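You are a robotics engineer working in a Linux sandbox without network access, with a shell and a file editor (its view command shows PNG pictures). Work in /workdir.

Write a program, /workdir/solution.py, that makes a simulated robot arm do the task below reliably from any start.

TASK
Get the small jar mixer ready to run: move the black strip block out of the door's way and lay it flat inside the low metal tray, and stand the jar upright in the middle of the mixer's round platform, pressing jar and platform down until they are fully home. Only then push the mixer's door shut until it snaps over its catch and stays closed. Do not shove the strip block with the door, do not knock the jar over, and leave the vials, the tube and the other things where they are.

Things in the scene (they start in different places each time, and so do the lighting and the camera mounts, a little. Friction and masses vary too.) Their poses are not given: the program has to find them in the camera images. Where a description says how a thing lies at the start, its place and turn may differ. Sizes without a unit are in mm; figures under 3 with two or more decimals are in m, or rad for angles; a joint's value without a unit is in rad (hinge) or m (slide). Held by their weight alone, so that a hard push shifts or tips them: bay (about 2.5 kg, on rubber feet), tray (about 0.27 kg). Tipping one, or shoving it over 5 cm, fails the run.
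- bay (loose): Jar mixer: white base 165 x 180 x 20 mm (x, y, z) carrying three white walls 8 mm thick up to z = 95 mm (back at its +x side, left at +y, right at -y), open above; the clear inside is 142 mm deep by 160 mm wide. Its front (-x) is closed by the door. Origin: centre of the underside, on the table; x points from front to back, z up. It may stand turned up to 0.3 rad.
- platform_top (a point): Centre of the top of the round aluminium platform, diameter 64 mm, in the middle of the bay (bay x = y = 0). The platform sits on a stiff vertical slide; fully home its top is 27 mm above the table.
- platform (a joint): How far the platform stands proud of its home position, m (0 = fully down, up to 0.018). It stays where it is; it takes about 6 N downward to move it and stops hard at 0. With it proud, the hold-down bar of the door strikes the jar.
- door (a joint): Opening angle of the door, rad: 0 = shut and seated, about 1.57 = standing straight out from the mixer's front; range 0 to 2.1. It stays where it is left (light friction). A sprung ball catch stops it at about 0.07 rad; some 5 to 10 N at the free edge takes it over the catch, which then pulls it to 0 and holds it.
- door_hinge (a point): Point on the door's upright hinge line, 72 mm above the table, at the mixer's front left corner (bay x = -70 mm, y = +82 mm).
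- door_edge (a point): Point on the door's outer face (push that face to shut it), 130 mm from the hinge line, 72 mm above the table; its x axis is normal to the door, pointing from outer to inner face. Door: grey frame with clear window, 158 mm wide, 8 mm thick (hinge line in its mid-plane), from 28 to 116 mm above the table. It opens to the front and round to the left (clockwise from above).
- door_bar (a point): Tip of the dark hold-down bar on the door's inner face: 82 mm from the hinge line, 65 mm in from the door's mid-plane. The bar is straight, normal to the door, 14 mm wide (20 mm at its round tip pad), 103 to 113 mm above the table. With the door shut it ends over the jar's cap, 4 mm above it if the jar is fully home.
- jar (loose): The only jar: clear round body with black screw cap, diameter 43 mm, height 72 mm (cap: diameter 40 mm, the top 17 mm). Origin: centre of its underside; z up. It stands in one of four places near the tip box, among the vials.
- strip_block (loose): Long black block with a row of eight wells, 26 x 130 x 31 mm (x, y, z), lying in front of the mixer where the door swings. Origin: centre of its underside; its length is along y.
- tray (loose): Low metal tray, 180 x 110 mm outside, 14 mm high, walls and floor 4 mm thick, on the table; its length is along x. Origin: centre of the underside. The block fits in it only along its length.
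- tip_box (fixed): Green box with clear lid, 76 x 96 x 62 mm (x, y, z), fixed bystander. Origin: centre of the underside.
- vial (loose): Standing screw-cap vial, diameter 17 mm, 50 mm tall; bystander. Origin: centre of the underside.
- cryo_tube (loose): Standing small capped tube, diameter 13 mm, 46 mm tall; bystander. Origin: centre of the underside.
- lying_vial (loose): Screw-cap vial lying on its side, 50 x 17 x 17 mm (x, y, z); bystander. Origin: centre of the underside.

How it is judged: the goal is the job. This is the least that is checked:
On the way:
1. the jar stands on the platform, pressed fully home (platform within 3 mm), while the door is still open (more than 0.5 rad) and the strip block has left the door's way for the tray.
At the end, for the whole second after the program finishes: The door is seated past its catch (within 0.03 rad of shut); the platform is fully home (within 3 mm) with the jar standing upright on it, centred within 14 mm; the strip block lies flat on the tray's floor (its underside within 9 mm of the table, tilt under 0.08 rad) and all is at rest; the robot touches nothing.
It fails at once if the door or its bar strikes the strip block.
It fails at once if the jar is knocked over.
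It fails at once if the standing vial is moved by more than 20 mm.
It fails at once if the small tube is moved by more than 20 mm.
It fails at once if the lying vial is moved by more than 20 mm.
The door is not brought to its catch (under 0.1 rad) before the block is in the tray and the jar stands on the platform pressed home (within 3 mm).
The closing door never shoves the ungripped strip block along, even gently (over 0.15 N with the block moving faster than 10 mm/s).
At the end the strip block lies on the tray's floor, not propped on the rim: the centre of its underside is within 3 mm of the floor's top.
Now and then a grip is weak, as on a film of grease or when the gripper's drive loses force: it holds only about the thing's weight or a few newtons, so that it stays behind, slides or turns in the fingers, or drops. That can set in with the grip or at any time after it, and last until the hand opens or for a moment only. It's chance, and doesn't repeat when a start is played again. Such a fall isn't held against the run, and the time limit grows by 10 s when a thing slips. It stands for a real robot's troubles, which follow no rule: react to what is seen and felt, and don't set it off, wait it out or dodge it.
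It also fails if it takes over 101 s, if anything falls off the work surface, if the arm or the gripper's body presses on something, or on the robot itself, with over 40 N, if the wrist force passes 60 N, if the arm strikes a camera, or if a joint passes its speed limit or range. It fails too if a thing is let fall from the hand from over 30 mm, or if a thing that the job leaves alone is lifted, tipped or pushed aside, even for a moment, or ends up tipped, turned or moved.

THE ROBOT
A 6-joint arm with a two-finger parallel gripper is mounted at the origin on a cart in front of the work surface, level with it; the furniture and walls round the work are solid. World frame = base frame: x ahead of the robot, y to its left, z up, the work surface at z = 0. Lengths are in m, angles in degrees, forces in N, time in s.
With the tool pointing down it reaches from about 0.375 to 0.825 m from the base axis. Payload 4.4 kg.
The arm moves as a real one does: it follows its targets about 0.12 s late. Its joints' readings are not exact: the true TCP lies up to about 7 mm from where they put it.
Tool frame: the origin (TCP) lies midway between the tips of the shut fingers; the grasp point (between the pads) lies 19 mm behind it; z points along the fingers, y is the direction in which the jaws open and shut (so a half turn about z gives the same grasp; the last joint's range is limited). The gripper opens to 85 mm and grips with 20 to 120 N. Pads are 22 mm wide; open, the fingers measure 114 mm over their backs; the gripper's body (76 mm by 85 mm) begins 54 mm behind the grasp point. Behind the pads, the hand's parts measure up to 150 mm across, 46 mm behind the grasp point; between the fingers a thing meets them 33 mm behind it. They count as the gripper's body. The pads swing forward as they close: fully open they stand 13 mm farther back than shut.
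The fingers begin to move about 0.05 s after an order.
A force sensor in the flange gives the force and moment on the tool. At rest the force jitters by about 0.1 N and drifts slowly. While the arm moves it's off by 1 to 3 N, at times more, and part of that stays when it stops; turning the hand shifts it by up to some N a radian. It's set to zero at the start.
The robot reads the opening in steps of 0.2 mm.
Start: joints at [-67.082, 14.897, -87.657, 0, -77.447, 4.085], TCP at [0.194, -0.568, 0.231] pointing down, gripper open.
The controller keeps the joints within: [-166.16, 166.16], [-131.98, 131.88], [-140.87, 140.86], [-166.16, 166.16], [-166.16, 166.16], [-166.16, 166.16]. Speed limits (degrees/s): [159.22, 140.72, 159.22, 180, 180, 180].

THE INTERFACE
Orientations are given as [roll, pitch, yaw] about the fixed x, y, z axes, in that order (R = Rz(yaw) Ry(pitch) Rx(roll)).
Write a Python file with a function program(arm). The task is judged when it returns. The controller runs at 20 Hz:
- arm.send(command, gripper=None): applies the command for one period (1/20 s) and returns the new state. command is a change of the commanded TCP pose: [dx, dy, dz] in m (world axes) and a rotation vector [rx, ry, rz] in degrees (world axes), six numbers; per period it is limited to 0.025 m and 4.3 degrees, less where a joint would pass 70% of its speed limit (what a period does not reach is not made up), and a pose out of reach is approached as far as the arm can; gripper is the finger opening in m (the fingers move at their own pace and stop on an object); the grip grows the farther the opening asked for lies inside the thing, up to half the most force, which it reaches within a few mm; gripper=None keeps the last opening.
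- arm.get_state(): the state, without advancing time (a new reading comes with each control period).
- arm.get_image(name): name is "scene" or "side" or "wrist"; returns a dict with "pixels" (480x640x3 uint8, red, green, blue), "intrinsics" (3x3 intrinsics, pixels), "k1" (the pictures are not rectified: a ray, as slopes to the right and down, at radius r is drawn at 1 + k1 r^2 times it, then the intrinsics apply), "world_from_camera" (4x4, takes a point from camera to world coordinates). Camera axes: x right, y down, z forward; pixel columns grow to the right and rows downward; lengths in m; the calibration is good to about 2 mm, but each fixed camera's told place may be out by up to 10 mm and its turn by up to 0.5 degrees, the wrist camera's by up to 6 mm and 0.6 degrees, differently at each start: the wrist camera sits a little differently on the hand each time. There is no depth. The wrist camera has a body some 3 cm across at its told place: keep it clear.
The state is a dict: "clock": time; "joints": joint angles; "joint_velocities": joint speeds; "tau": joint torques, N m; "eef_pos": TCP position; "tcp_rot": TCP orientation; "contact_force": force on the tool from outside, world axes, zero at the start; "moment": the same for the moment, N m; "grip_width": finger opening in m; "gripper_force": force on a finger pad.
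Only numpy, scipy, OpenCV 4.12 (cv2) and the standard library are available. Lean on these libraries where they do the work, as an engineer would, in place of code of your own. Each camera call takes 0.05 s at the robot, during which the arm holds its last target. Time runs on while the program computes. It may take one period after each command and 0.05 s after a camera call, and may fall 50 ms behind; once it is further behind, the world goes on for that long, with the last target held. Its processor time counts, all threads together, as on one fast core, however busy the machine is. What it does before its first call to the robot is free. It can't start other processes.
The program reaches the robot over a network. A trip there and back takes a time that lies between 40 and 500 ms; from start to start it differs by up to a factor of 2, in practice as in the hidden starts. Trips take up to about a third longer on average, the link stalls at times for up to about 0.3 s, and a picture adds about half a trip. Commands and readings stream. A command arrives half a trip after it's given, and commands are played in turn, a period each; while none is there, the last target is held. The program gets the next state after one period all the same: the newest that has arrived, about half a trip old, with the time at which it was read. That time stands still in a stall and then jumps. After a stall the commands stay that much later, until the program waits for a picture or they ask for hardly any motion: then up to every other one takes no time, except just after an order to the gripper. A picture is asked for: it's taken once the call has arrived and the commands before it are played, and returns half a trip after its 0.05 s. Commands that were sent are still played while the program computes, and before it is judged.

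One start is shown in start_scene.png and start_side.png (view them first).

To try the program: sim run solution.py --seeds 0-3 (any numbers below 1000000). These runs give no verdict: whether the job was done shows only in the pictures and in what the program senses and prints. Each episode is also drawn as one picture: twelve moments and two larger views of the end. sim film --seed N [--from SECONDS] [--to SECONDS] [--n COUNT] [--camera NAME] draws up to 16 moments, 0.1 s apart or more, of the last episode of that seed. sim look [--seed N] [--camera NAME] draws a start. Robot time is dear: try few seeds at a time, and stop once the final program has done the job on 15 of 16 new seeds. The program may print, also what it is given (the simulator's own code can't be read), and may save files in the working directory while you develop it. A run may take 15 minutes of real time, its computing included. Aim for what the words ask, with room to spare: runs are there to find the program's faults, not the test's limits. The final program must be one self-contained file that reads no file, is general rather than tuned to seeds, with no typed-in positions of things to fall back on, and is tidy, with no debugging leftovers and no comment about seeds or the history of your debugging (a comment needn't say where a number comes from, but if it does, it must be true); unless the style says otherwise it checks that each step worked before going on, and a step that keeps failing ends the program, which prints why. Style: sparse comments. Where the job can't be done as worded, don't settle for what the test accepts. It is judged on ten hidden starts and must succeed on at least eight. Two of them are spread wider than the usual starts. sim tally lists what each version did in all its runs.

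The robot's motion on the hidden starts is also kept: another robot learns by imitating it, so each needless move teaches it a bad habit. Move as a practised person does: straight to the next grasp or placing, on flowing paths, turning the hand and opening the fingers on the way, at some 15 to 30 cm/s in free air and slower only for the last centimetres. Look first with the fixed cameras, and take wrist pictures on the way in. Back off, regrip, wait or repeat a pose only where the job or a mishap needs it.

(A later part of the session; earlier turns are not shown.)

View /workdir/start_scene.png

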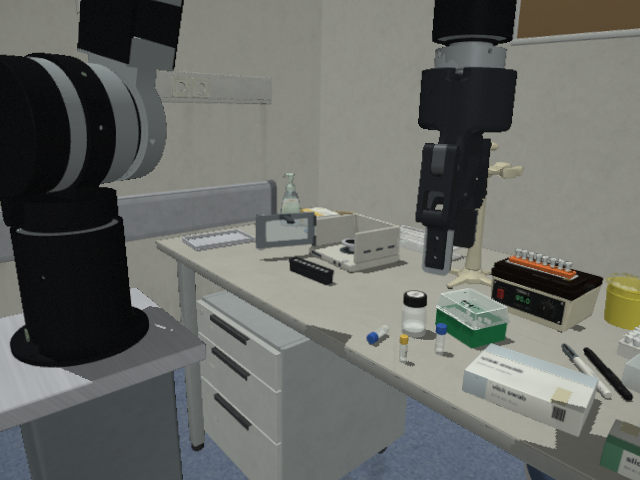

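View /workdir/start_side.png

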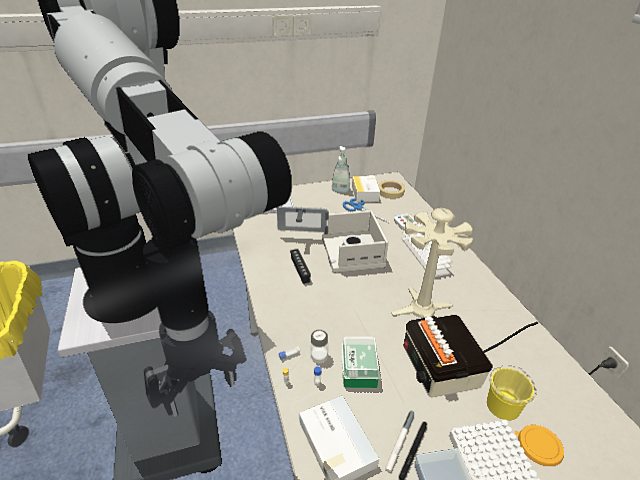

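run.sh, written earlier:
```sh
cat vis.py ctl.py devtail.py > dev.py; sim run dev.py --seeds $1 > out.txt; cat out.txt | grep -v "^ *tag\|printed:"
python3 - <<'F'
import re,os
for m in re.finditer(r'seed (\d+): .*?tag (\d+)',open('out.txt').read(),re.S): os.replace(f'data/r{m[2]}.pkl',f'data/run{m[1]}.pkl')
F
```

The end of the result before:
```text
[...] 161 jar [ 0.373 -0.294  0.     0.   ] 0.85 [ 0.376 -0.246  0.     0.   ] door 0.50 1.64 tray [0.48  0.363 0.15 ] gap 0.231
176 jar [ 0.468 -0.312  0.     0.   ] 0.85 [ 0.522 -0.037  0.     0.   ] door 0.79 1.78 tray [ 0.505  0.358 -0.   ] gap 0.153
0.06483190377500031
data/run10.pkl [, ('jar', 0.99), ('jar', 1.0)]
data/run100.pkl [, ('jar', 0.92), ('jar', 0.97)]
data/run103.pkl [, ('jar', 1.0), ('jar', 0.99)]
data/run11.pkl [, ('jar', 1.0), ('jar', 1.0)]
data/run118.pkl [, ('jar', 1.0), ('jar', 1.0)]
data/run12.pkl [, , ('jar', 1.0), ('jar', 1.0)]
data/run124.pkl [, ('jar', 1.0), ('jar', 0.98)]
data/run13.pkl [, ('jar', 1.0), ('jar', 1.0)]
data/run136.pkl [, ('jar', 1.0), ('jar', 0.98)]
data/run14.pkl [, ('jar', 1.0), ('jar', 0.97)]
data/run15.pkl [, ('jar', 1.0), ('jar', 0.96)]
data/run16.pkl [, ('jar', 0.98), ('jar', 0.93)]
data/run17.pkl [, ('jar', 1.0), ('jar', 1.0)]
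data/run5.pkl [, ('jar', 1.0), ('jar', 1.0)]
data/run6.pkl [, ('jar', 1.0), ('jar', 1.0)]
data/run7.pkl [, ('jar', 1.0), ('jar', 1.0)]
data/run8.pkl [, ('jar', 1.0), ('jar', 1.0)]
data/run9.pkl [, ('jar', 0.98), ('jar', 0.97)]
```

```bash
cd /workdir && cat solution.py
```

```bash
cd /workdir && cat run.sh devtail.py; sim tally
```

```text
"""Lays the strip block in the tray, presses the jar home on the mixer's platform and shuts the door.

Things are found by fitting their edges to the pictures: roughly in the fixed cameras, exactly in the wrist camera.
A pose is [x, y, z, yaw] in m and rad.
"""
import itertools

import cv2
import numpy as np
from scipy.spatial.transform import Rotation

cv2.setNumThreads(1)

BLOCK_WIDTH = 0.026
JAR_HEIGHT, JAR_WIDTH, CAP_WIDTH, CAP_HEIGHT = 0.072, 0.043, 0.040, 0.017
TRAY_SIZE, TRAY_WALL = np.array([0.180, 0.110, 0.014]), 0.004
PLATFORM_HOME, PLATFORM_TRAVEL = 0.027, 0.018
HINGE = np.array([-0.070, 0.082, 0.0])
DOOR_WIDTH, DOOR_HALF, BAR_AT, BAR_LENGTH = 0.158, 0.004, 0.082, 0.065
OPEN_DOOR_ANGLES = np.arange(1.15, 2.15, 0.04)

WORK_AREA = np.array([[0.31, -0.55], [0.82, 0.48]])  # lowest and highest x, y that are searched

PERIOD = 0.05
FAST, SLOW, TURN_SPEED = 0.28, 0.07, 1.25
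OPEN, BLOCK_OPENING, JAR_OPENING = 0.085, 0.052, 0.064
BLOCK_GRASP, JAR_GRASP = 0.009, 0.042  # TCP height above the thing's underside
CARRY_HEIGHT = 0.16
HOME_FORCE = 12.0
DOWN = np.array([0, 0, -1.0])


class Failure(Exception):
    pass


# ---------------------------------------------------------------- geometry

def first(candidates):
    return next((c for c in candidates if c is not None), None)


def at(place, z, yaw):
    return np.array([place[0], place[1], z, yaw])


def turn(yaw):
    c, s = np.cos(yaw), np.sin(yaw)
    return np.array([[c, -s, 0], [s, c, 0], [0, 0, 1]])


def to_world(pose, points):
    return np.asarray(points) @ turn(pose[3]).T + pose[:3]


def to_local(pose, points):
    return (np.asarray(points) - pose[:3]) @ turn(pose[3])


def nearest_half_turn(yaw, to):
    return to + (yaw - to + np.pi / 2) % np.pi - np.pi / 2


def corners(xs, ys, zs):
    return np.array(list(itertools.product(xs, ys, zs)), float)


def circle(diameter, z, n=24):
    a = np.linspace(0, 2 * np.pi, n, endpoint=False)
    return np.c_[diameter / 2 * np.cos(a), diameter / 2 * np.sin(a), np.full(n, z)]


def rectangle(hx, hy, z):
    return np.array([[hx, hy, z], [-hx, hy, z], [-hx, -hy, z], [hx, -hy, z]])


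def edge_samples(starts, ends, sign=0, step=0.005):
    """Rows of [point, direction, sign]; sign 1 if the dark side of the edge is known, 0 if not."""
    starts, spans = np.asarray(starts, float), np.subtract(ends, starts)
    lengths = np.linalg.norm(spans, axis=1)
    counts = np.maximum(1, (lengths / step).astype(int))
    i = np.repeat(np.arange(len(counts)), counts)
    t = (np.arange(len(i)) - (np.cumsum(counts) - counts)[i] + 0.5) / counts[i]
    return np.c_[starts[i] + t[:, None] * spans[i], spans[i] / lengths[i, None], np.full(len(i), sign)]


def loop_samples(points, sign=0):
    return edge_samples(points, np.roll(points, -1, 0), sign)


def clearance(places, yaw, boxes, points):
    """For each place, the gap seen from above between boxes centred there and the points; negative on overlap."""
    local = np.abs((points - np.reshape(places, (-1, 1, 3))) @ turn(yaw)[:, :2])
    beyond = local[:, :, None] - boxes
    return (np.linalg.norm(np.maximum(beyond, 0), axis=-1) + np.minimum(beyond.max(-1), 0)).min((1, 2))


def around(place, hx, hy):
    return place[:2] + np.array([[-hx, -hy], [hx, hy]])


def beyond_door(bay):
    """The part of the work area on the hinge side of the mixer."""
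    return np.array([[WORK_AREA[0, 0] + 0.05, bay[1] + 0.14], [bay[0] + 0.03, WORK_AREA[1, 1] - 0.04]])


def door_pose(bay, angle):
    """The door's frame: origin on the hinge line, x from outer to inner face, free edge towards -y."""
    return np.r_[to_world(bay, HINGE), bay[3] - angle]


# ---------------------------------------------------------------- pictures

class View:
    def __init__(self, image, world_from_camera=None):
        self.rgb = np.ascontiguousarray(image["pixels"])
        self.K, self.k1 = np.asarray(image["intrinsics"]), image["k1"]
        T = np.asarray(image["world_from_camera"] if world_from_camera is None else world_from_camera)
        self.R, self.eye = T[:3, :3], T[:3, 3]
        self.gray = cv2.GaussianBlur(cv2.cvtColor(self.rgb, cv2.COLOR_RGB2GRAY).astype(np.float32), (0, 0), 0.7)
        self.clear = np.zeros(self.gray.shape, np.uint8)
        self.clear[3:-3, 3:-3] = 1
        self.blobs = None
        self.hand = None

    def project(self, points):
        c = (points - self.eye) @ self.R
        s = np.clip(c[..., :2] / np.maximum(c[..., 2:], 1e-3), -2, 2)
        return s * (1 + self.k1 * (s * s).sum(-1, keepdims=True)) * self.K[[0, 1], [0, 1]] + self.K[:2, 2]

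    def on_plane(self, pixels, z):
        pixels = np.reshape(pixels, (-1, 1, 2)).astype(float)
        slopes = cv2.undistortPoints(pixels, self.K, np.array([self.k1, 0, 0, 0]))[:, 0]
        rays = np.c_[slopes, np.ones(len(slopes))] @ self.R.T
        return self.eye + rays * (z - self.eye[2]) / np.minimum(rays[:, 2:], -1e-3)

    def plan(self, area, z, cell):
        """A level grid of places over the area, and their pixels."""
        xs, ys = [np.arange(low, high, cell) for low, high in area.T]
        places = np.stack(np.broadcast_arrays(xs[:, None], ys, z), -1)
        return places, self.project(places)

    @staticmethod
    def sample(layer, uv):
        grid = uv.reshape(-1, *uv.shape[-2:]).astype(np.float32)
        return cv2.remap(layer, grid, None, cv2.INTER_LINEAR).reshape(uv.shape[:-1])

    def hide(self, points):
        hull = cv2.convexHull(self.project(points).astype(np.int32))
        cv2.fillConvexPoly(self.clear, hull, 0)
        cv2.polylines(self.clear, [hull], True, 0, 5)

    def dark_blobs(self):
        """(hull, centre, area) of each dark patch."""
        if self.blobs is None:
            mser = cv2.MSER_create(delta=4, min_area=40, max_area=20000, max_variation=0.5)
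            mser.setPass2Only(True)
            regions, boxes = mser.detectRegions(np.where(self.clear, 255 - self.gray, 0).astype(np.uint8))
            distinct = {tuple(box // 2): region for box, region in zip(boxes, regions)}.values()
            hulls = [cv2.convexHull(region).astype(np.float32) for region in distinct]
            self.blobs = [(hull, (m["m10"] / m["m00"], m["m01"] / m["m00"]), m["m00"])
                          for hull, m in zip(hulls, map(cv2.moments, hulls)) if m["m00"] > 30]
        return self.blobs

    def edge_layers(self, blur, count=8):
        """Blurred edge strength, a layer for each direction."""
        gx, gy = [cv2.Sobel(np.log(self.gray + 20), cv2.CV_32F, *d, scale=0.25) for d in ((1, 0), (0, 1))]
        strength, direction = cv2.cartToPolar(gx, gy)
        strength = np.minimum(strength, 0.15) * self.clear
        return np.array([cv2.GaussianBlur(strength * np.cos(2 * (direction - a)), (0, 0), blur).clip(0)
                         for a in np.linspace(0, np.pi, count, endpoint=False, dtype=np.float32)])

    def profiles(self, pose, edges, reach):
        """Pixels, normals, relative brightness steps at offsets -reach..reach, and visibility of a model's edges."""
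        points = to_world(pose, edges[:, :3])
        uv = self.project(points)
        along = self.project(points + 1e-3 * edges[:, 3:6] @ turn(pose[3]).T) - uv
        normal = along[:, ::-1] * [1, -1] / (np.linalg.norm(along, axis=1, keepdims=True) + 1e-9)
        g = self.sample(self.gray, uv[:, None] + np.arange(-reach - 1, reach + 2)[:, None] * normal[:, None])
        step = (g[:, 2:] - g[:, :-2]) / (g.mean(1, keepdims=True) + 20)
        step = np.where(edges[:, 6:] == 0, np.abs(step), step)
        return uv, normal, step, self.sample(self.clear, uv) > 0


def fit(views, model, pose, free, reaches=(6, 4, 2, 2)):
    """Moves the free parts of the pose until the model's edges lie on edges in the pictures."""
    pose = np.array(pose, float)
    damping = np.diag(np.array([3e4, 3e4, 3e4, 1e2])[free])
    for reach in reaches:
        rows, gaps, weights = [], [], []
        for view in views:
            edges = model(view, pose)
            uv, normal, step, seen = view.profiles(pose, edges, reach + 1)
            offsets = np.arange(-reach, reach + 1)
            merit = (np.minimum(step, 0.3) + 0.2 * step)[:, 1:-1] * np.exp(-0.5 * (offsets / reach) ** 2)
            i, k = np.arange(len(uv)), merit.argmax(1)
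            a, b, c = step[i, k], step[i, k + 1], step[i, k + 2]
            gaps.append(offsets[k] + np.clip((c - a) / (2 * np.maximum(2 * b - a - c, 1e-6)), -1, 1))
            weights.append(seen * np.clip(b / 0.15, 0, 1) ** 2)
            moved = [view.project(to_world(pose + 1e-4 * np.eye(4)[j], edges[:, :3])) for j in free]
            rows.append(np.array([((m - uv) * normal).sum(1) / 1e-4 for m in moved]).T)
        J, gap, weight = np.vstack(rows), np.concatenate(gaps), np.concatenate(weights)
        change = np.zeros(len(free))
        for scale in (reach, reach / 2, 0.7, 0.7):
            w = weight / (1 + ((gap - J @ change) / scale) ** 2)
            change = np.linalg.solve(J.T * w @ J + damping, J.T * w @ gap)
        pose[free] += change
    return pose


def support(views, model, pose, full=0.15, reach=1):
    """How much of the model's edges the pictures show, 0 to 1."""
    found, visible, total = 0.0, 0, 0
    for view in views:
        _, _, step, seen = view.profiles(pose, model(view, pose), reach)
        found += np.clip(step.max(1) / full, 0, 1)[seen].sum()
        visible, total = visible + seen.sum(), total + len(seen)
    return found / max(visible, 0.5 * total / len(views))


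def search(view, model, centre, half_span, yaws, step, keep=4):
    """Support and pose of the best fit of a model, from a grid of places round a centre and of turns."""
    offsets = corners(*[np.arange(-h, h + 1e-6, step) for h in half_span], [0])
    layers = view.edge_layers(0.4 * step * view.K[0, 0] / np.linalg.norm(view.eye - centre))
    scores = np.zeros((len(yaws), len(offsets)))
    for i, yaw in enumerate(yaws):
        pose = np.r_[centre, yaw]
        edges = model(view, pose)[::3]
        normal = view.profiles(pose, edges, 0)[1]
        layer = np.round(np.arctan2(normal[:, 1], normal[:, 0]) / np.pi * len(layers)).astype(int) % len(layers)
        uv = view.project(to_world(pose, edges[:, :3]) + offsets[:, None])
        u, v = np.clip(uv, 0, np.array(view.gray.shape[::-1]) - 1).astype(int).transpose(2, 0, 1)
        scores[i] = layers[layer, v, u].mean(1)
    fits = []
    for _ in range(keep):
        i, j = np.unravel_index(scores.argmax(), scores.shape)
        scores[max(0, i - 1):i + 2, np.linalg.norm(offsets - offsets[j], axis=1) < 1.5 * step] = 0
        pose = fit([view], model, np.r_[centre + offsets[j], yaws[i]], [0, 1, 3])
        fits.append((support([view], model, pose), pose))
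    return max(fits, key=lambda f: f[0])


# ---------------------------------------------------------------- the things
# A model gives a thing's edges for a view and a pose. Rounded edges make outlines a little smaller than the things.

class Outline:
    """The silhouette of a dark convex body."""

    def __init__(self, vertices):
        self.vertices = vertices

    def __call__(self, view, pose):
        uv = view.project(to_world(pose, self.vertices)).astype(np.float32)
        return loop_samples(self.vertices[cv2.convexHull(uv, returnPoints=False)[:, 0]], 1)


def rigid(edges):
    return lambda view, pose: edges


BLOCK = Outline(corners([-0.0123, 0.0123], [-0.064, 0.064], [0.001, 0.030]))
HELD_BLOCK = Outline(corners([-0.0127, 0.0127], [-0.0645, 0.0645], [0.001, 0.030]))
CAP = Outline(np.vstack([circle(0.039, JAR_HEIGHT - CAP_HEIGHT), circle(0.039, JAR_HEIGHT)]))
LABEL = rigid(loop_samples(circle(0.0286, JAR_HEIGHT), 1))
MAT = Outline(circle(0.046, 0.0))
DOOR_SLAB = Outline(corners([-0.0035, 0.0035], [-0.157, 0], [0.029, 0.1145]))
DOOR_BAR = Outline(corners([0.008, 0.063], [-BAR_AT - 0.0065, -BAR_AT + 0.0065], [0.104, 0.112]))
TRAY = rigid(np.vstack([loop_samples(rectangle(*r)) for r in
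                        ((0.0895, 0.0545, 0.0135), (0.0865, 0.0515, 0.0135), (0.086, 0.051, TRAY_WALL))]))
OPEN_PADS = rigid(edge_samples(*zip(
    ((0.011, -0.048, -0.0165), (0.011, -0.044, -0.0165)), ((0.011, 0.044, -0.0165), (0.011, 0.049, -0.0165)),
    ((0.006, -0.0427, -0.013), (-0.007, -0.0427, -0.013)), ((-0.007, 0.0427, -0.013), (0.006, 0.0427, -0.013)),
    ((-0.011, -0.0427, -0.019), (-0.011, -0.0427, -0.04)), ((-0.011, 0.0427, -0.03), (-0.011, 0.0427, -0.019))),
    sign=1, step=0.001))
BAY_HULL = corners([-0.083, 0.083], [-0.09, 0.09], [0, 0.095])
BAY_BOXES = np.array([[[-0.064, 0.081, 0.02], [0.08, 0.087, 0.093]], [[-0.064, -0.087, 0.02], [0.08, -0.081, 0.093]],
                      [[0.073, -0.087, 0.02], [0.079, 0.087, 0.093]], [[-0.08, -0.087, 0], [0.08, 0.087, 0.019]]])
BAY_EDGES = edge_samples(*zip(
    *[((-0.06, side * y, z), (0.07, side * y, z))
      for side in (-1, 1) for y, z in ((0.08, 0.02), (0.0805, 0.094), (0.0875, 0.094), (0.09, 0))],
    *[((x, -0.078, z), (x, 0.078, z)) for x, z in ((0.072, 0.02), (0.0725, 0.094), (0.0795, 0.094), (-0.0815, 0.019))],
    *[((-0.064, y, 0.025), (-0.064, y, 0.09)) for y in (-0.084, 0.084)]))

# Half sizes, seen from above in the hand's frame, and the rims they must keep clear of.
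HAND_BOXES = np.array([[0.038, 0.043], [0.02, 0.068]])
BLOCK_BOXES = np.array([[0.065, 0.013]])
FINGER_BOXES = np.array([[0.012, JAR_OPENING / 2 + 0.014]])
DOOR_RIM = np.vstack([loop_samples(rectangle(DOOR_HALF, DOOR_WIDTH / 2, 0) - [0, DOOR_WIDTH / 2, 0]),
                      loop_samples(rectangle(BAR_LENGTH / 2, 0.01, 0) + [BAR_LENGTH / 2, -BAR_AT, 0])])[:, :3]
WALL_RIM = edge_samples([[-0.064, 0.084, 0], [0.076, 0.084, 0], [0.076, -0.084, 0]],
                        [[0.076, 0.084, 0], [0.076, -0.084, 0], [-0.064, -0.084, 0]])[:, :3]


def bay_model(view, pose):
    """The mixer's edges that its own walls do not hide."""
    points = BAY_EDGES[:, None, :3]
    rays = to_local(pose, view.eye) - points + 1e-9
    t = (BAY_BOXES.transpose(1, 0, 2)[:, None] - points) / rays
    enter, leave = t.min(0).max(-1), t.max(0).min(-1)
    return BAY_EDGES[~((enter < leave) & (enter > 0)).any(1)]


def door_model(view, pose):
    return np.vstack([DOOR_SLAB(view, pose), DOOR_BAR(view, pose)])


def hand_parts(opening):
    """Convex pieces, in the tool frame, that cover the hand in the wrist picture."""
    inner, back = opening / 2, 0.013 * (opening / OPEN) ** 2
    parts = [corners([-0.03, 0.014], [-0.045, 0.045], [-0.11, -0.076])]
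    for side in (-1, 1):
        parts.append(corners([-0.011, 0.011], [side * inner, side * (inner + 0.009)], [-back, -back - 0.04]))
        parts.append(np.vstack([corners([-0.016, 0.016], [side * (inner + 0.004), side * (inner + 0.026)], [-back - 0.034]),
                                corners([-0.018, 0.018], [side * 0.018, side * 0.075], [-0.085, -0.11])]))
    return parts


def find_dark(view, model, z, turns=False, near=None, within=0.06):
    """Fits (support, pose), best first, of the model's silhouette to dark blobs in the work area."""
    middle = z + model.vertices[:, 2].mean()
< truncated lines 321-652 >
...release(BLOCK_OPENING)
            return "the fingers did not close on the block"
        if hand.held_width > BLOCK_WIDTH + 0.003:
            hand.release(BLOCK_OPENING)
            self.travel(at(grasp, 0.15, grasp[3]))
            raise Failure("the block has fallen on its side")
        held = to_local(at(grasp, hand.place[2], grasp[3]), self.block[:3])
        lift = self.lift_clear_of_bar(grasp)
        hover = at(self.tray, CARRY_HEIGHT + 0.015, -0.2)
        if not hand.move((lift, 0.17), (at(lift, CARRY_HEIGHT, grasp[3]), FAST), (hover, FAST)):
            return self.after_dropping_block()

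        view = hand.look()
        held, doubt = self.check_hold(view, HELD_BLOCK, held, np.pi / 2)
        if not self.locate_tray(view, held):
            return self.after_dropping_block()
        gap, place = self.choose_place(held)
        room = gap > 0.005
        if not self.set_block_down(place if room else at(lift, self.block[2] - held[2], grasp[3]), held, doubt):
            return self.after_dropping_block()
        if not room:
            return "the door leaves the hand no room over the tray"
        return None if self.block_in_tray(hand.look()) else "the block does not lie flat in the tray"

    def look_at_block(self, easy_yaw):
        self.hand.opening = OPEN
        self.travel(at(self.block, 0.19, nearest_half_turn(self.block[3] + np.pi / 2, easy_yaw)))
        view = self.hand.look()
        block = find_block(view, self.block[2], near=self.block, within=0.3)
        if block is None:
            self.block = first([self.find_afresh(find_block), self.block])
            return None
        self.block = block
        if self.bay is None:
            self.survey(view)
        else:
            self.track_door([view])
        return view

    def swing_door_off_tray(self):
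        """Swings the door part of the way in if it stands over the tray; tells whether it did."""
        angle, centred = self.door, np.zeros(3)
        if angle < 1.35 or self.choose_place(centred)[0] > 0.015:
            return False
        while angle > 1.35 and self.choose_place(centred, angle)[0] < 0.025:
            angle -= 0.1
        end, back = self.push_pose(angle), self.push_pose(angle + 0.08)
        self.hand.opening = 0.0
        self.hand.move(*self.door_sweep(angle + 0.06, 0.08), (end, 0.03))
        self.hand.move((back + [0, 0, 0.025, 0], 0.15), (at(end, 0.15, end[3]), FAST))
        self.door = angle
        return True

    def choose_block_grasp(self, yaw):
        """As near the block's middle as leaves the hand clear of the mixer."""
        shifts = corners(np.arange(-0.04, 0.041, 0.005), [0], [0])
        places = to_world(at(self.block, self.block[2] + BLOCK_GRASP, yaw), shifts)
        gaps = clearance(places, yaw, HAND_BOXES, self.obstacles())
        i = np.argmax(np.minimum(gaps, 0.012) - 0.1 * np.abs(shifts[:, 0]))
        if gaps[i] < 0:
            raise Failure("the block lies too near the mixer to be gripped")
        return np.r_[places[i], yaw]

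    def lift_clear_of_bar(self, grasp):
        """The pose with the block just lower than the door's bar, moved aside if it would rise too near it."""
        shifts = corners(*[np.arange(-0.03, 0.031, 0.005)] * 2, [0])
        gaps = clearance(self.block[:3] + shifts, grasp[3], BLOCK_BOXES, self.obstacles())
        shift = shifts[np.argmax(np.minimum(gaps, 0.025) - 0.3 * np.linalg.norm(shifts, axis=1))]
        return grasp + [*shift[:2], 0.055, 0]

    def after_dropping_block(self):
        self.block = at(self.hand.place, 0, self.hand.pose[3] - np.pi / 2)
        self.hand.release(OPEN)
        return "the block slipped from the fingers"

    def locate_tray(self, view, held):
        """Places the tray exactly, from higher up if need be; False if the block is lost meanwhile."""
        hand = self.hand
        for _ in range(3):
            view.hide(to_world(view.hand, held + corners([-0.066, 0.066], [-0.014, 0.014], [0, 0.031])))
            self.track_door([view])
            self.hide_mixer(view)
            score, tray = find_tray(view, self.tray)
            if score > 0.7:
                self.tray = tray
                return True
            towards = (beyond_door(self.bay).mean(0) + hand.pose[:2]) / 2
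            if not hand.move((at(towards, hand.pose[2] + 0.06, hand.pose[3] + 0.3), FAST)):
                return False
            view = hand.look()
        raise Failure("the tray was not found")

    def choose_place(self, held, door=None):
        """The gap to the door and the hand pose for laying the block as near the tray's middle as the door allows."""
        tray = at(self.tray, TRAY_WALL, nearest_half_turn(self.tray[3], 0))
        points = self.obstacles(door)
        points = points[np.argsort(np.linalg.norm(points - tray[:3], axis=1))[:60]]
        offsets = corners(np.arange(-0.012, 0.013, 0.006), np.arange(-0.03, 0.031, 0.005), [0])
        choices = []
        for twist in np.arange(-0.3, 0.31, 0.15):
            extent = np.abs(turn(twist)[:2, :2]) @ BLOCK_BOXES[0]
            fitting = offsets[(np.abs(offsets[:, :2]) + extent < TRAY_SIZE[:2] / 2 - TRAY_WALL - 0.007).all(1)]
            yaw, blocks = tray[3] + twist, to_world(tray, fitting)
            hands = blocks - turn(yaw) @ held
            gaps = np.minimum(clearance(blocks, yaw, BLOCK_BOXES, points), clearance(hands, yaw, HAND_BOXES, points))
            worth = np.minimum(gaps, 0.027) - 0.1 * np.linalg.norm(fitting, axis=1) - 0.01 * abs(twist)
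            choices += [(w, gap, np.r_[place, yaw]) for w, gap, place in zip(worth, gaps, hands)]
        return max(choices, key=lambda c: c[0])[1:]

    def set_block_down(self, place, held, doubt):
        hand = self.hand
        above = place + [0, 0, 0.0005 + doubt, 0]
        if not hand.move((at(place, CARRY_HEIGHT - 0.005, place[3]), FAST), (above + [0, 0, 0.025, 0], 0.2), (above, SLOW)):
            return False
        hand.lower(0.002 + 2 * doubt, 0.003 + doubt / 8, 4, place[2] + 0.0015 - doubt)
        hand.release(BLOCK_WIDTH + 0.014)
        hand.move((place + [0, 0, 0.04, 0], 0.15), (at(place, 0.15, place[3]), FAST))
        self.block = np.r_[to_world(place, held), place[3] - np.pi / 2]
        return True

    def block_in_tray(self, view):
        block = find_block(view, TRAY_WALL, near=self.block, within=0.15)
        if block is None:
            return False
        self.block = block
        self.track_door([view])
        return (np.abs(to_local(self.tray, to_world(block, BLOCK.vertices)))[:, :2] < TRAY_SIZE[:2] / 2 - TRAY_WALL).all()

    # ------------------------------------------------------------ jar

    def seat_jar(self):
        hand = self.hand
        if self.jar is None:
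            self.jar = self.find_afresh(find_jar)
        if self.jar is None:
            return "the fixed cameras do not show the jar standing"
        hand.opening = JAR_OPENING
        self.travel(at(self.jar, 0.16, self.bay[3]))
        view = hand.look()
        if not self.locate_jar(view):
            self.jar = first([self.find_afresh(find_jar), self.jar])
            return "the wrist camera does not see the jar standing"

        grasp = at(self.jar, self.jar[2] + JAR_GRASP, self.choose_jar_yaw(view))
        hand.move((grasp + [0, 0, 0.06, 0], FAST), (grasp + [0, 0, 0.025, 0], 0.17), (grasp, SLOW))
        if not hand.grip(CAP_WIDTH):
            hand.release(JAR_OPENING)
            return "the fingers did not close on the jar"
        held = np.array([0, 0, self.jar[2] - hand.place[2]])
        hover = at(to_world(self.bay, [-0.035, -0.015, 0]), JAR_GRASP + 0.135, self.bay[3])
        top = at(grasp + 0.15 * (hover - grasp), hover[2], grasp[3])
        if not hand.move((at(grasp, hover[2] - 0.05, grasp[3]), 0.2), (top, FAST), (hover, FAST)):
            return self.after_dropping_jar()

        view = hand.look()
        held, doubt = self.check_hold(view, LABEL, held)
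        view.hide(to_world(view.hand, held + np.vstack([circle(JAR_WIDTH + 0.003, z) for z in (0, JAR_HEIGHT)])))
        if hand.state["grip_width"] < hand.held_width - 0.005:
            return self.after_dropping_jar()
        proud = self.locate_platform(view)
        home = np.r_[to_world(self.bay, [0, 0, PLATFORM_HOME] - held), self.bay[3]]
        touch = home + [0, 0, proud + doubt + 0.004, 0]
        if not hand.move((touch + [0, 0, 0.05, 0], FAST), (touch + [0, 0, 0.012, 0], 0.17), (touch, SLOW),
                         (home + [0, 0, 0.002 + doubt, 0], 0.03), stop_on_contact=True):
            return self.after_dropping_jar()
        pressed = self.press_home(0.01 + 2 * doubt, proud)
        hand.release(JAR_OPENING)
        aside = to_world(self.bay, [-0.02, 0.02, 0])
        hand.move((at(hand.pose, 0.115, self.bay[3]), 0.2), (at(aside, 0.16, self.bay[3]), FAST))

        self.jar = at(self.bay, PLATFORM_HOME, 0)
        if not self.locate_jar(hand.look()):
            return "the jar does not stand on the platform"
        if np.linalg.norm(self.jar[:2] - self.bay[:2]) > 0.008:
            return "the jar stands off centre"
        return None if pressed and self.jar[2] < PLATFORM_HOME + 0.007 else "the platform did not go home"

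    def locate_jar(self, view):
        """Places the jar if it stands near where it is expected, on the table or in the mixer."""
        jar = first(find_jar(view, z, around(self.jar, 0.15, 0.2)) for z in (self.jar[2], PLATFORM_HOME + 0.008, 0.0))
        if jar is None:
            return False
        if (np.abs(to_local(self.bay, jar[:3]))[:2] > BAY_HULL[-1, :2]).any():
            self.jar = fit([view], CAP, at(jar, 0, 0), [0, 1])
        else:
            self.jar = fit([view], LABEL, jar, [0, 1, 2], (4, 3, 2, 2))
        return True

    def after_dropping_jar(self):
        self.jar = at(self.hand.place, 0, 0)
        self.hand.release(JAR_OPENING)
        return "the jar slipped from the fingers"

    def choose_jar_yaw(self, view):
        """The turn of the hand, near its present one, that keeps the fingers clear of the coloured bystanders."""
        _, saturation, value = cv2.split(cv2.cvtColor(cv2.blur(view.rgb, (3, 3)), cv2.COLOR_RGB2HSV))
        coloured = 3 * np.argwhere(((saturation > 110) & (value > 30) & (view.clear > 0))[::3, ::3])[:, ::-1]
        walls = self.obstacles()
        things = np.vstack([walls] + [view.on_plane(coloured, z) for z in (0.03, 0.05) if len(coloured)])
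        now = self.hand.pose[3]
        yaw = max(now + np.arange(-0.8, 0.81, 0.1),
                  key=lambda y: min(clearance(self.jar[:3], y, FINGER_BOXES, things)[0], 0.018) - 0.005 * abs(y - now))
        if clearance(self.jar[:3], yaw, FINGER_BOXES, walls)[0] < 0.005:
            raise Failure("the jar stands too near the mixer's walls to be gripped")
        return yaw

    def locate_platform(self, view):
        """Places the mixer exactly by the dark mat on its platform; returns how proud the platform stands."""
        found = find_dark(view, MAT, PLATFORM_HOME + PLATFORM_TRAVEL / 2, near=self.bay, within=0.04)
        if not found or found[0][0] < 0.6:
            raise Failure("the platform was not found")
        mat = fit([view], MAT, found[0][1], [0, 1, 2], (2, 2, 2))
        bay = fit([view], bay_model, at(mat, 0, self.bay[3]), [3])
        self.bay = fit([view], bay_model, bay, [0, 1, 3], (2, 2))
        return np.clip(mat[2] - PLATFORM_HOME, 0, PLATFORM_TRAVEL)

    def press_home(self, distance, proud):
        """Presses until the platform's hard stop is felt, gripping afresh if the jar slides in the fingers."""
        hand = self.hand
        for _ in range(3):
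            if hand.lower(distance, 0.004, HOME_FORCE):
                return True
            hand.release(JAR_OPENING)
            hand.move((at(hand.pose, PLATFORM_HOME + JAR_GRASP + proud / 2, hand.pose[3]), SLOW))
            if not hand.grip(CAP_WIDTH):
                break
            hand.move((hand.pose + [0, 0, 0.003, 0], SLOW))  # lets go of the load that closing puts on the jar
            distance = proud + 0.014
        return False

    # ------------------------------------------------------------ door

    def push_pose(self, angle):
        """Shut fingers against the door's outer face.

        The catch can need more force than it takes to slide the mixer, so there they push close to the
        free edge and stroke downward, which presses the mixer onto its feet."""
        radius = np.interp(angle, [0.2, 1.2], [0.147, 0.125])
        height = np.interp(angle, [-0.04, 0.09], [0.076, 0.101])
        return at(to_world(door_pose(self.bay, angle), [-DOOR_HALF - 0.0096, -radius, 0]), height, self.bay[3])

    def door_sweep(self, angle, speed):
        """Legs that bring the fingers down behind the door and swing it to the angle."""
        start = self.push_pose(self.door + 0.22)
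        arc = np.linspace(max(self.door + 0.06, angle), angle, 16)
        return [(start + [0, 0, 0.045, 0], FAST), (start, 0.15)] + [(self.push_pose(a), speed) for a in arc]

    def shut_door(self):
        hand = self.hand
        if self.door_support < 0.55:
            self.track_door([self.fixed_view("side")])
        hand.opening = 0.0
        inward, seated = turn(self.bay[3])[:, 0], self.push_pose(-self.extra_push)
        path = hand.path([*self.door_sweep(0.16, 0.16), (self.push_pose(0.09), SLOW), (seated, 0.045)])
        hand.follow(path[:-10])
        hand.follow(path[-10:], stop_on_contact=True)
        for _ in range(30):
            short = (hand.pose[:3] - hand.place) @ inward
            if short < 0.0008 or hand.resistance(inward) > np.interp(short, [0.002, 0.004, 0.005], [4, 12, 30]):
                break
            hand.step()
        back = at(self.push_pose(0.09), hand.pose[2], seated[3])
        over = at(to_world(self.bay, [-0.07, -0.02, 0]), 0.17, back[3])
        hand.move((back, 0.08), (at(back, 0.135, back[3]), 0.2), (over, FAST))

        view = hand.look()
        bay = search(view, bay_model, self.bay[:3], (0.008, 0.008), self.bay[3] + np.arange(-0.04, 0.09, 0.04), 0.004)[1]
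        bay = fit([view], bay_model, bay, [0, 1, 2, 3], (2, 2))
        angle = find_door([view], bay, np.arange(0, 0.4, 0.02))[1]
        door = fit([view], door_model, door_pose(bay, angle), [0, 1, 3], (3, 2, 2))
        self.bay, self.door, self.door_support = at(bay, 0, bay[3]), bay[3] - door[3], 1.0
        if support([view], door_model, door, 0.3) < 0.45:
            self.door_support, self.door = find_door([self.fixed_view("side")], self.bay, np.arange(0, 2.15, 0.04))
            return "the door is not seen at the mixer's front"
        if self.door > 0.018:
            self.extra_push += 0.012
            return f"it still stands {self.door:.3f} rad open"
        return None


def program(arm):
    try:
        Job(arm).run()
        print("Done: block in the tray, jar pressed home, door shut.")
    except Failure as failure:
        print(f"Stopped: {failure}")
```

```text
cat solution.py devtail.py $2 > dev.py; sim run dev.py --seeds $1 > out.txt; cat out.txt | grep -v "^ *tag\|printed:" | sed "s,np.float64,,g;s,array,,g;s,(forces.*limit),,"
python3 - <<'F'
import re,os
for m in re.finditer(r'seed (\d+): .*?tag (\d+)',open('out.txt').read(),re.S): os.replace(f'data/r{m[2]}.pkl',f'data/run{m[1]}.pkl')
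F

import pickle as _p
np.set_printoptions(precision=4,suppress=True,linewidth=200)
_program=program
class _Log:
    def __init__(s,arm): s.arm=arm;s.ims=[];s.log=[];s.cmd=np.zeros(6)
    def get_state(s): return s.arm.get_state()
    def get_image(s,n):
        t=s.arm.get_state()['clock'];im=s.arm.get_image(n);s.ims.append(dict(im,name=n,state=s.arm.get_state(),t0=t));return im
    def send(s,c,gripper=None):
        st=s.arm.send(c,gripper=gripper);s.cmd=s.cmd+c;s.log.append((st,s.cmd,gripper));return st
def program(arm):
    L=_Log(arm);s0=arm.get_state()
    try: _program(L)
    finally:
        w=[(round(l[0]['clock'],1),round(l[0]['gripper_force'])) for i,l in enumerate(L.log) if i>10 and all(0.005<m[2]<0.03 and m[2]<m[0]['grip_width']-.005 for m in L.log[i-8:i+1]) and l[0]['gripper_force']<45 and l[0]['grip_width']<.044]
        if w: print('WEAK',w[0],w[len(w)//2],w[-1])
        tag='%d'%abs(L.ims[1]['world_from_camera'][0,3]*1e6)
        print('tag',tag);_p.dump((L.ims,L.log,s0),open('data/r%s.pkl'%tag,'wb'))

def _wrap(name,show):
    f=getattr(Job,name)
    def g(self,*a,**k):
        r=f(self,*a,**k);print('.',name,show(self,r));return r
    setattr(Job,name,g)
_wrap('survey',lambda s,r:(s.bay,round(s.door,2),round(float(s.door_support),2),s.tray))
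_wrap('locate_tray',lambda s,r:(s.tray,round(s.door,2),round(float(s.door_support),2),round(s.choose_place(np.zeros(3))[0],3)))
_wrap('block_in_tray',lambda s,r:to_local(s.tray,s.block[:3]))
_wrap('seat_jar',lambda s,r:None if s.jar is None else to_local(s.bay,s.jar[:3]))
_wrap('shut_door',lambda s,r:(round(s.door,3),to_local(s.bay,s.jar[:3])))
_ch=Job.check_hold
def _c(v,m,h,*a):
    r=_ch(v,m,h,*a)
    if r[1]: print('. slid',h,r)
    return r
Job.check_hold=staticmethod(_c)
version 1, probe.py: 1 runs, on seeds 0; peak wrist force 0 N, highest fall 0 mm, largest shift of a thing to be left alone 0 mm
version 2, survey.py: 4 runs, on seeds 0-3; peak wrist force 2 N, highest fall 0 mm, largest shift of a thing to be left alone 0 mm
version 3, survey.py: 6 runs, on seeds 4-9; peak wrist force 3 N, highest fall 0 mm, largest shift of a thing to be left alone 0 mm
version 4, dev.py: 1 runs, on seeds 5; peak wrist force 41 N, highest fall 0 mm, largest shift of a thing to be left alone 0 mm
version 5, dev.py: 1 runs, on seeds 5; peak wrist force 33 N, highest fall 0 mm, largest shift of a thing to be left alone 0 mm
version 6, dev.py: 1 runs, on seeds 6; peak wrist force 37 N, highest fall 0 mm, largest shift of a thing to be left alone 0 mm
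version 7, dev.py: 1 runs, on seeds 6; peak wrist force 42 N, highest fall 0 mm, largest shift of a thing to be left alone 0 mm
version 8, dev.py: 1 runs, on seeds 6; peak wrist force 39 N, highest fall 0 mm, largest shift of a thing to be left alone 0 mm
version 9, dev.py: 4 runs, on seeds 6-9; peak wrist force 29 N, highest fall 0 mm, largest shift of a thing to be left alone 0 mm
version 10, dev.py: 8 runs, on seeds 10-17; peak wrist force 34 N, highest fall 0 mm, largest shift of a thing to be left alone 0 mm
version 11, dev.py: 5 runs, on seeds 100,103,118,124,136; peak wrist force 30 N, highest fall 0 mm, largest shift of a thing to be left alone 0 mm
The program as it stands hasn't run.
```

```bash
cd /workdir && sed -n 318,655p solution.py
```

```text
def find_dark(view, model, z, turns=False, near=None, within=0.06):
    """Fits (support, pose), best first, of the model's silhouette to dark blobs in the work area."""
    middle = z + model.vertices[:, 2].mean()
    matches = []
    for hull, pixel, area in view.dark_blobs():
        centre = view.on_plane(pixel, middle)[0, :2]
        if (centre < WORK_AREA[0]).any() or (centre > WORK_AREA[1]).any():
            continue
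        if near is not None and np.linalg.norm(centre - near[:2]) > within:
            continue
        pose = at(centre, z, 0.0)
        if turns:
            flat = view.on_plane(hull, middle)[:, :2].astype(np.float32)
            dx, dy = cv2.fitLine(flat, cv2.DIST_L2, 0, 0.01, 0.01)[:2, 0]
            pose[3] = np.arctan2(-dx, dy)
        expected = cv2.convexHull(view.project(to_world(pose, model.vertices)).astype(np.float32))
        shared = cv2.intersectConvexConvex(expected, hull)[0]
        matches.append((shared / (cv2.contourArea(expected) + area - shared), pose))
    found, tried = [], []
    for overlap, pose in sorted(matches, key=lambda m: -m[0]):
        if overlap > 0.45 and len(tried) < 8 and all(np.linalg.norm(pose[:2] - t) > 0.01 for t in tried):
            tried.append(pose[:2])
            pose = fit([view], model, pose, [0, 1, 3] if turns else [0, 1])
            found.append((support([view], model, pose, full=0.35), pose))
    return sorted(found, key=lambda f: -f[0])


def find_block(view, z=0.0, **where):
    for score, pose in find_dark(view, BLOCK, z, True, **where):
        if score > 0.5:
            starts = [np.r_[to_world(pose, [0, slide, 0]), pose[3]] for slide in (0, -0.01, 0.01, -0.02, 0.02)]
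            fits = [fit([view], BLOCK, start, [0, 1, 3], (5, 3, 2)) for start in starts]
            scores = [support([view], BLOCK, f, full=0.35) for f in fits]
            if max(scores) > 0.7:
                return fits[np.argmax(scores)]
    return None


def find_jar(view, z=0.0, area=WORK_AREA, cell=0.002):
    """The cap of the standing jar is a dark ring round a white label."""
    places, uv = view.plan(area, z + JAR_HEIGHT, cell)
    u, v = cell * np.mgrid[-10:11, -10:11]
    radius, shade = np.hypot(u, v), np.log(view.sample(view.gray, uv) + 20)
    ring = (radius > 0.0155) & (radius < 0.019)
    label, *quarters = [cv2.filter2D(shade, -1, mask / mask.sum()) for mask in
                        [radius < 0.012] + [ring & (side > 0.011) for side in (u, -u, v, -v)]]
    contrast = (label - np.max(quarters, axis=0)) * view.sample(view.clear, uv)
    peaks = np.argwhere((contrast > 0.05) & (contrast == cv2.dilate(contrast, np.ones((11, 11)))))
    found = []
    for i, j in sorted(peaks, key=lambda p: -contrast[tuple(p)])[:8]:
        pose = fit([view], lambda *a: np.vstack([CAP(*a), LABEL(*a)]), at(places[i, j], z, 0), [0, 1], (3, 2, 2))
        found.append((support([view], CAP, pose, 0.35) * support([view], LABEL, pose, 0.35), pose))
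    score, pose = max(found, key=lambda f: f[0], default=(0, None))
    return pose if score > 0.4 else None


def find_bay(view, block):
    """The block lies in front of the mixer."""
    return search(view, bay_model, block[:3] + [0.16, 0.06, 0], (0.07, 0.12), np.arange(-0.56, 0.57, 0.08), 0.008)


def find_door(views, bay, angles):
    best = max(angles, key=lambda a: support(views, door_model, door_pose(bay, a), 0.3, 2))
    pose = fit(views, door_model, door_pose(bay, best), [3])
    return support(views, door_model, pose, 0.3), bay[3] - pose[3]


def find_metal_patch(view, area, yaws, cell=0.005):
    """The pose, centred in the area, at which a tray-sized patch is slightly bluer than the table round it."""
    k = 26
    places, uv = view.plan(area + [[-k * cell], [k * cell]], TRAY_SIZE[2] / 2, cell)
    red, blue = [view.sample(cv2.blur(view.rgb[..., c].astype(np.float32), (3, 3)), uv) + 10 for c in (0, 2)]
    on_table = ((places[..., :2] > WORK_AREA[0]) & (places[..., :2] < WORK_AREA[1])).all(-1)
    seen = on_table & (view.sample(view.clear, uv) > 0)
    tint, light = np.log(blue / red), red + blue
    tint -= np.percentile(tint[seen], 25)
    bluer = np.interp(tint, [0.02, 0.06, 0.27, 0.33], [0, 1, 1, 0])
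    shine = np.interp(light / np.percentile(light[seen], 75), [0.3, 0.45, 0.9], [0, 0.7, 1])
    inside, outside = [(seen * m).astype(np.float32) for m in (2 * bluer * shine - 1, bluer)]
    inside[~on_table] = -1
    kernel = np.stack(np.broadcast_arrays(*np.ogrid[-k:k + 1, -k:k + 1], 0), -1) * cell
    scores = []
    for yaw in yaws:
        beyond = (np.abs(kernel @ turn(yaw)) - TRAY_SIZE / 2)[..., :2].max(-1)
        patch, ring = [m.astype(np.float32) / np.float32(m.sum()) for m in (beyond < 0, (beyond > 0.004) & (beyond < 0.03))]
        scores.append((cv2.filter2D(inside, -1, patch) - 1.2 * cv2.filter2D(outside, -1, ring))[k:-k, k:-k])
    n, i, j = np.unravel_index(np.argmax(scores), np.shape(scores))
    return at(places[i + k, j + k], 0, yaws[n])


def find_tray(view, expected):
    """Support and pose of the tray in a wrist picture: by its colour, or else by its edges round the expected place."""
    rough = find_metal_patch(view, around(view.hand, 0.13, 0.18), np.arange(0, np.pi, 0.13))
    found = search(view, TRAY, rough[:3], (0.012, 0.012), rough[3] + np.arange(-0.16, 0.17, 0.08), 0.006)
    if found[0] < 0.78:
        other = search(view, TRAY, expected[:3], (0.07, 0.07), np.arange(0, np.pi, 0.08), 0.007)
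        found = max(found, other, key=lambda f: f[0])
    return found


def calibrate_wrist(image, state):
    """The wrist camera's told and true pose on the hand, the latter from where it sees the open fingers."""
    tool = np.eye(4)
    tool[:3, :3] = Rotation.from_euler("xyz", state["tcp_rot"], degrees=True).as_matrix()
    tool[:3, 3] = state["eef_pos"]
    told = np.linalg.inv(tool) @ image["world_from_camera"]
    views, steps = [View(image, told)], np.linspace(-0.006, 0.006, 7)
    shifts = map(np.array, itertools.product(steps, steps, [-0.003, 0.003], [0]))
    shift = fit(views, OPEN_PADS, max(shifts, key=lambda s: support(views, OPEN_PADS, s, 0.4, 3)), [0, 1, 2])
    if support(views, OPEN_PADS, shift, 0.3) < 0.5:
        raise Failure("the wrist camera does not see the fingers")
    true = told.copy()
    true[:3, 3] -= shift[:3]
    return told, true


# ---------------------------------------------------------------- the arm

class Hand:
    """Streams smooth moves of the downward-pointing hand."""

    def __init__(self, arm):
        self.arm = arm
        self.state = arm.get_state()
        self.pose = np.r_[self.place, np.radians(self.state["tcp_rot"][2])]
        self.opening = OPEN
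        self.held_width = None
        self.rest = np.array(self.state["contact_force"])
        self.told, self.true = calibrate_wrist(arm.get_image("wrist"), self.state)

    @property
    def place(self):
        return np.array(self.state["eef_pos"])

    def resistance(self, direction):
        return (self.rest - self.state["contact_force"]) @ direction

    def step(self, pose=None):
        if self.held_width is not None:
            # The pads swing forward as they squeeze, so the full grip builds up only as the hand moves off.
            self.opening = self.held_width - np.clip(1.2 * (self.held_width - self.opening), 0.0007, 0.012)
        change = np.zeros(4) if pose is None else pose - self.pose
        self.state = self.arm.send(np.r_[change[:3], 0, 0, np.degrees(change[3])], gripper=self.opening)
        self.pose = self.pose + change

    def path(self, legs, blend=0.4):
        """Poses, a period apart, along legs (pose, speed), with corners and ends rounded off."""
        poses, times = [self.pose], [0.0]
        for pose, speed in legs:
            change = pose - poses[-1]
            times.append(times[-1] + max(np.linalg.norm(change[:3]) / speed, abs(change[3]) / TURN_SPEED, 1e-3))
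            poses.append(pose)
        window = np.hanning(round(blend / PERIOD) + 3)[1:-1]
        t = np.arange(PERIOD - blend, times[-1] + blend + PERIOD, PERIOD)
        return np.transpose([np.convolve(np.interp(t, times, p), window / window.sum(), "valid") for p in np.transpose(poses)])

    def follow(self, poses, stop_on_contact=False):
        """Returns False if the load is lost on the way. Unexpected resistance ends the program."""
        for pose in poses:
            change = pose - self.pose
            self.step(pose)
            heading = change[:3] / (np.linalg.norm(change[:3]) + 1e-9)
            if self.resistance(heading) > 30:
                self.step(np.r_[self.place - 0.002 * heading, pose[3]])
                if stop_on_contact:
                    break
                raise Failure("the hand ran into something")
            if self.held_width is not None and self.state["grip_width"] < self.held_width - 0.005:
                for share in (0.8, 0.55, 0.3, 0.1):
                    self.step(self.pose + share * change)
                return False
        return True

    def move(self, *legs, stop_on_contact=False):
        return self.follow(self.path(legs), stop_on_contact)

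    def lower(self, distance, speed, force, floor=-np.inf):
        """Feels its way down; tells whether it met the force, or reached the floor height, within the distance."""
        for _ in range(round(distance / speed / PERIOD) + 8):
            if self.resistance(DOWN) > force or self.place[2] < floor:
                self.step(at(self.pose, max(self.pose[2], self.place[2] - 0.0005), self.pose[3]))
                return True
            stride, clock = min(speed * PERIOD, distance), self.state["clock"]
            distance -= stride
            self.step(self.pose - [0, 0, stride, 0])
            for _ in range(10):  # no pressing on while the readings stall
                if self.state["clock"] > clock:
                    break
                self.step()
        return False

    def grip(self, width):
        """Closes on a thing of about this width, a second time if the grip is feeble; tells whether it is held."""
        for _ in range(2):
            for i in range(34):
                self.opening = width - (0.0012 if i < 18 else 0.006)
                self.step(self.pose + [0, 0, 0.0006 * (i < 5), 0])
                if self.state["gripper_force"] > 12:
                    break
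            if not -0.004 < self.state["grip_width"] - width < 0.008:
                return False
            if self.state["gripper_force"] > 12:
                self.held_width = self.state["grip_width"]
                return True
            self.release(width + 0.02)
            self.move((self.pose - [0, 0, 0.003, 0], SLOW))
        return False

    def release(self, opening):
        free = min(self.state["grip_width"] + 0.003, opening - 0.001)
        self.opening, self.held_width = opening, None
        for _ in range(40):
            self.step()
            if self.state["grip_width"] > free:
                return
        raise Failure("the fingers do not open")

    def look(self):
        """A wrist picture with the hand masked out."""
        image = self.arm.get_image("wrist")
        self.state = self.arm.get_state()
        self.rest = np.array(self.state["contact_force"])
        tool = image["world_from_camera"] @ np.linalg.inv(self.told)
        view = View(image, tool @ self.true)
        view.hand = np.r_[tool[:3, 3], np.arctan2(tool[1, 0], tool[0, 0])]
        for part in hand_parts(self.state["grip_width"]):
            view.hide(part @ tool[:3, :3].T + tool[:3, 3])
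        return view


# ---------------------------------------------------------------- the job

class Job:
    """Each step returns None once it is seen to have worked, or else what went wrong."""

    def __init__(self, arm):
        self.arm = arm
        self.hand = Hand(arm)
        self.camera_shift = {"side": np.zeros(3), "scene": np.zeros(3)}
        self.start_views = {name: self.fixed_view(name) for name in self.camera_shift}
        self.block = first(map(find_block, self.start_views.values()))
        self.jar = self.bay = self.door = self.tray = None
        self.door_support = self.extra_push = 0.0
        if self.block is None:
            raise Failure("the fixed cameras do not show the strip block")

    def run(self):
        for step, aim in ((self.move_block, "lay the strip block in the tray"),
                          (self.seat_jar, "stand the jar on the platform and press it home"),
                          (self.shut_door, "shut the door")):
            for _ in range(4):
                trouble = step()
                if trouble is None:
                    break
                print(f"Trying to {aim}: {trouble}")
            else:
                raise Failure(f"could not {aim}")

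    def fixed_view(self, name):
        view = View(self.arm.get_image(name))
        view.eye = view.eye + self.camera_shift[name]
        return view

    def find_afresh(self, find):
        return first(find(self.fixed_view(name)) for name in self.camera_shift)

    def travel(self, target):
        here = self.hand.pose
        rise = [(at(here, 0.15, here[3]), FAST)] if here[2] < 0.14 else []
        self.hand.move(*rise, (target, FAST))

    def survey(self, view):
        """Aligns the fixed cameras on the block, then finds the jar, the mixer, its door and roughly the tray."""
        for name, fixed in self.start_views.items():
            seen = find_block(fixed, near=self.block)
            if seen is not None:
                self.camera_shift[name] = self.block[:3] - seen[:3]
                fixed.eye = fixed.eye + self.camera_shift[name]
        side, scene = self.start_views["side"], self.start_views["scene"]
        self.jar = first(map(find_jar, (side, scene)))
        score, bay = find_bay(side, self.block)
        if score < 0.6:
            raise Failure("the mixer was not found")
        self.bay = fit([side, view], bay_model, bay, [0, 1, 3])
        self.door_support, self.door = find_door([scene, side, view], self.bay, OPEN_DOOR_ANGLES)
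        if self.door_support < 0.2:
            raise Failure("the open door was not found")
        scene.hide(to_world(self.block, BLOCK.vertices))
        self.hide_mixer(scene)
        self.tray = find_metal_patch(scene, beyond_door(self.bay), np.arange(-0.45, 0.46, 0.15))

    def hide_mixer(self, view):
        view.hide(to_world(self.bay, BAY_HULL))
        view.hide(to_world(door_pose(self.bay, self.door), DOOR_SLAB.vertices))

    def track_door(self, views):
        score, angle = find_door(views, self.bay, OPEN_DOOR_ANGLES)
        if score > (0.45 if abs(angle - self.door) < 0.15 else 0.55):
            self.door_support, self.door = score, angle

    def obstacles(self, door=None):
        pose = door_pose(self.bay, self.door if door is None else door)
        return np.vstack([to_world(pose, DOOR_RIM), to_world(self.bay, WALL_RIM)])

    @staticmethod
    def check_hold(view, model, held, twist=0.0):
        """Where the load is in the hand's frame, and how far its height is in doubt after a slip."""
        starts = [np.r_[to_world(view.hand, held + [slide, 0, -drop]), view.hand[3] + twist]
                  for drop in (0, 0.008, 0.016, 0.024) for slide in (0, -0.006, 0.006)]
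        start = max(starts, key=lambda pose: support([view], model, pose, 0.4, 4))
        pose = fit([view], model, start, [0, 1, 2], (8, 6, 4, 2, 2))
        if support([view], model, pose, 0.3) < 0.35:
            return held, 0.02
        slid = abs(pose[2] - view.hand[2] - held[2])
        if slid > 0.0035:
            return to_local(view.hand, pose[:3]), 0.002 + slid / 5
        pose = fit([view], model, at(pose, view.hand[2] + held[2], pose[3]), [0, 1], (4, 3, 2))
        return to_local(view.hand, pose[:3]), 0.0

    # ------------------------------------------------------------ block

    def move_block(self):
        hand = self.hand
        easy_yaw = np.arctan2(self.block[1], self.block[0]) - (1.3 if self.bay is None else 0.9)
        view = self.look_at_block(easy_yaw)
        if view is not None and self.swing_door_off_tray():
            view = self.look_at_block(easy_yaw)
        if view is None:
            return "the wrist camera does not see the block"

        grasp = self.choose_block_grasp(nearest_half_turn(self.block[3] + np.pi / 2, easy_yaw))
        hand.opening = BLOCK_OPENING
        hand.move((grasp + [0, 0, 0.13, 0], FAST), (grasp + [0, 0, 0.025, 0], 0.22), (grasp, SLOW))
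        if not hand.grip(BLOCK_WIDTH):
            hand.release(BLOCK_OPENING)
            return "the fingers did not close on the block"
        if hand.held_width > BLOCK_WIDTH + 0.003:
            hand.release(BLOCK_OPENING)
```

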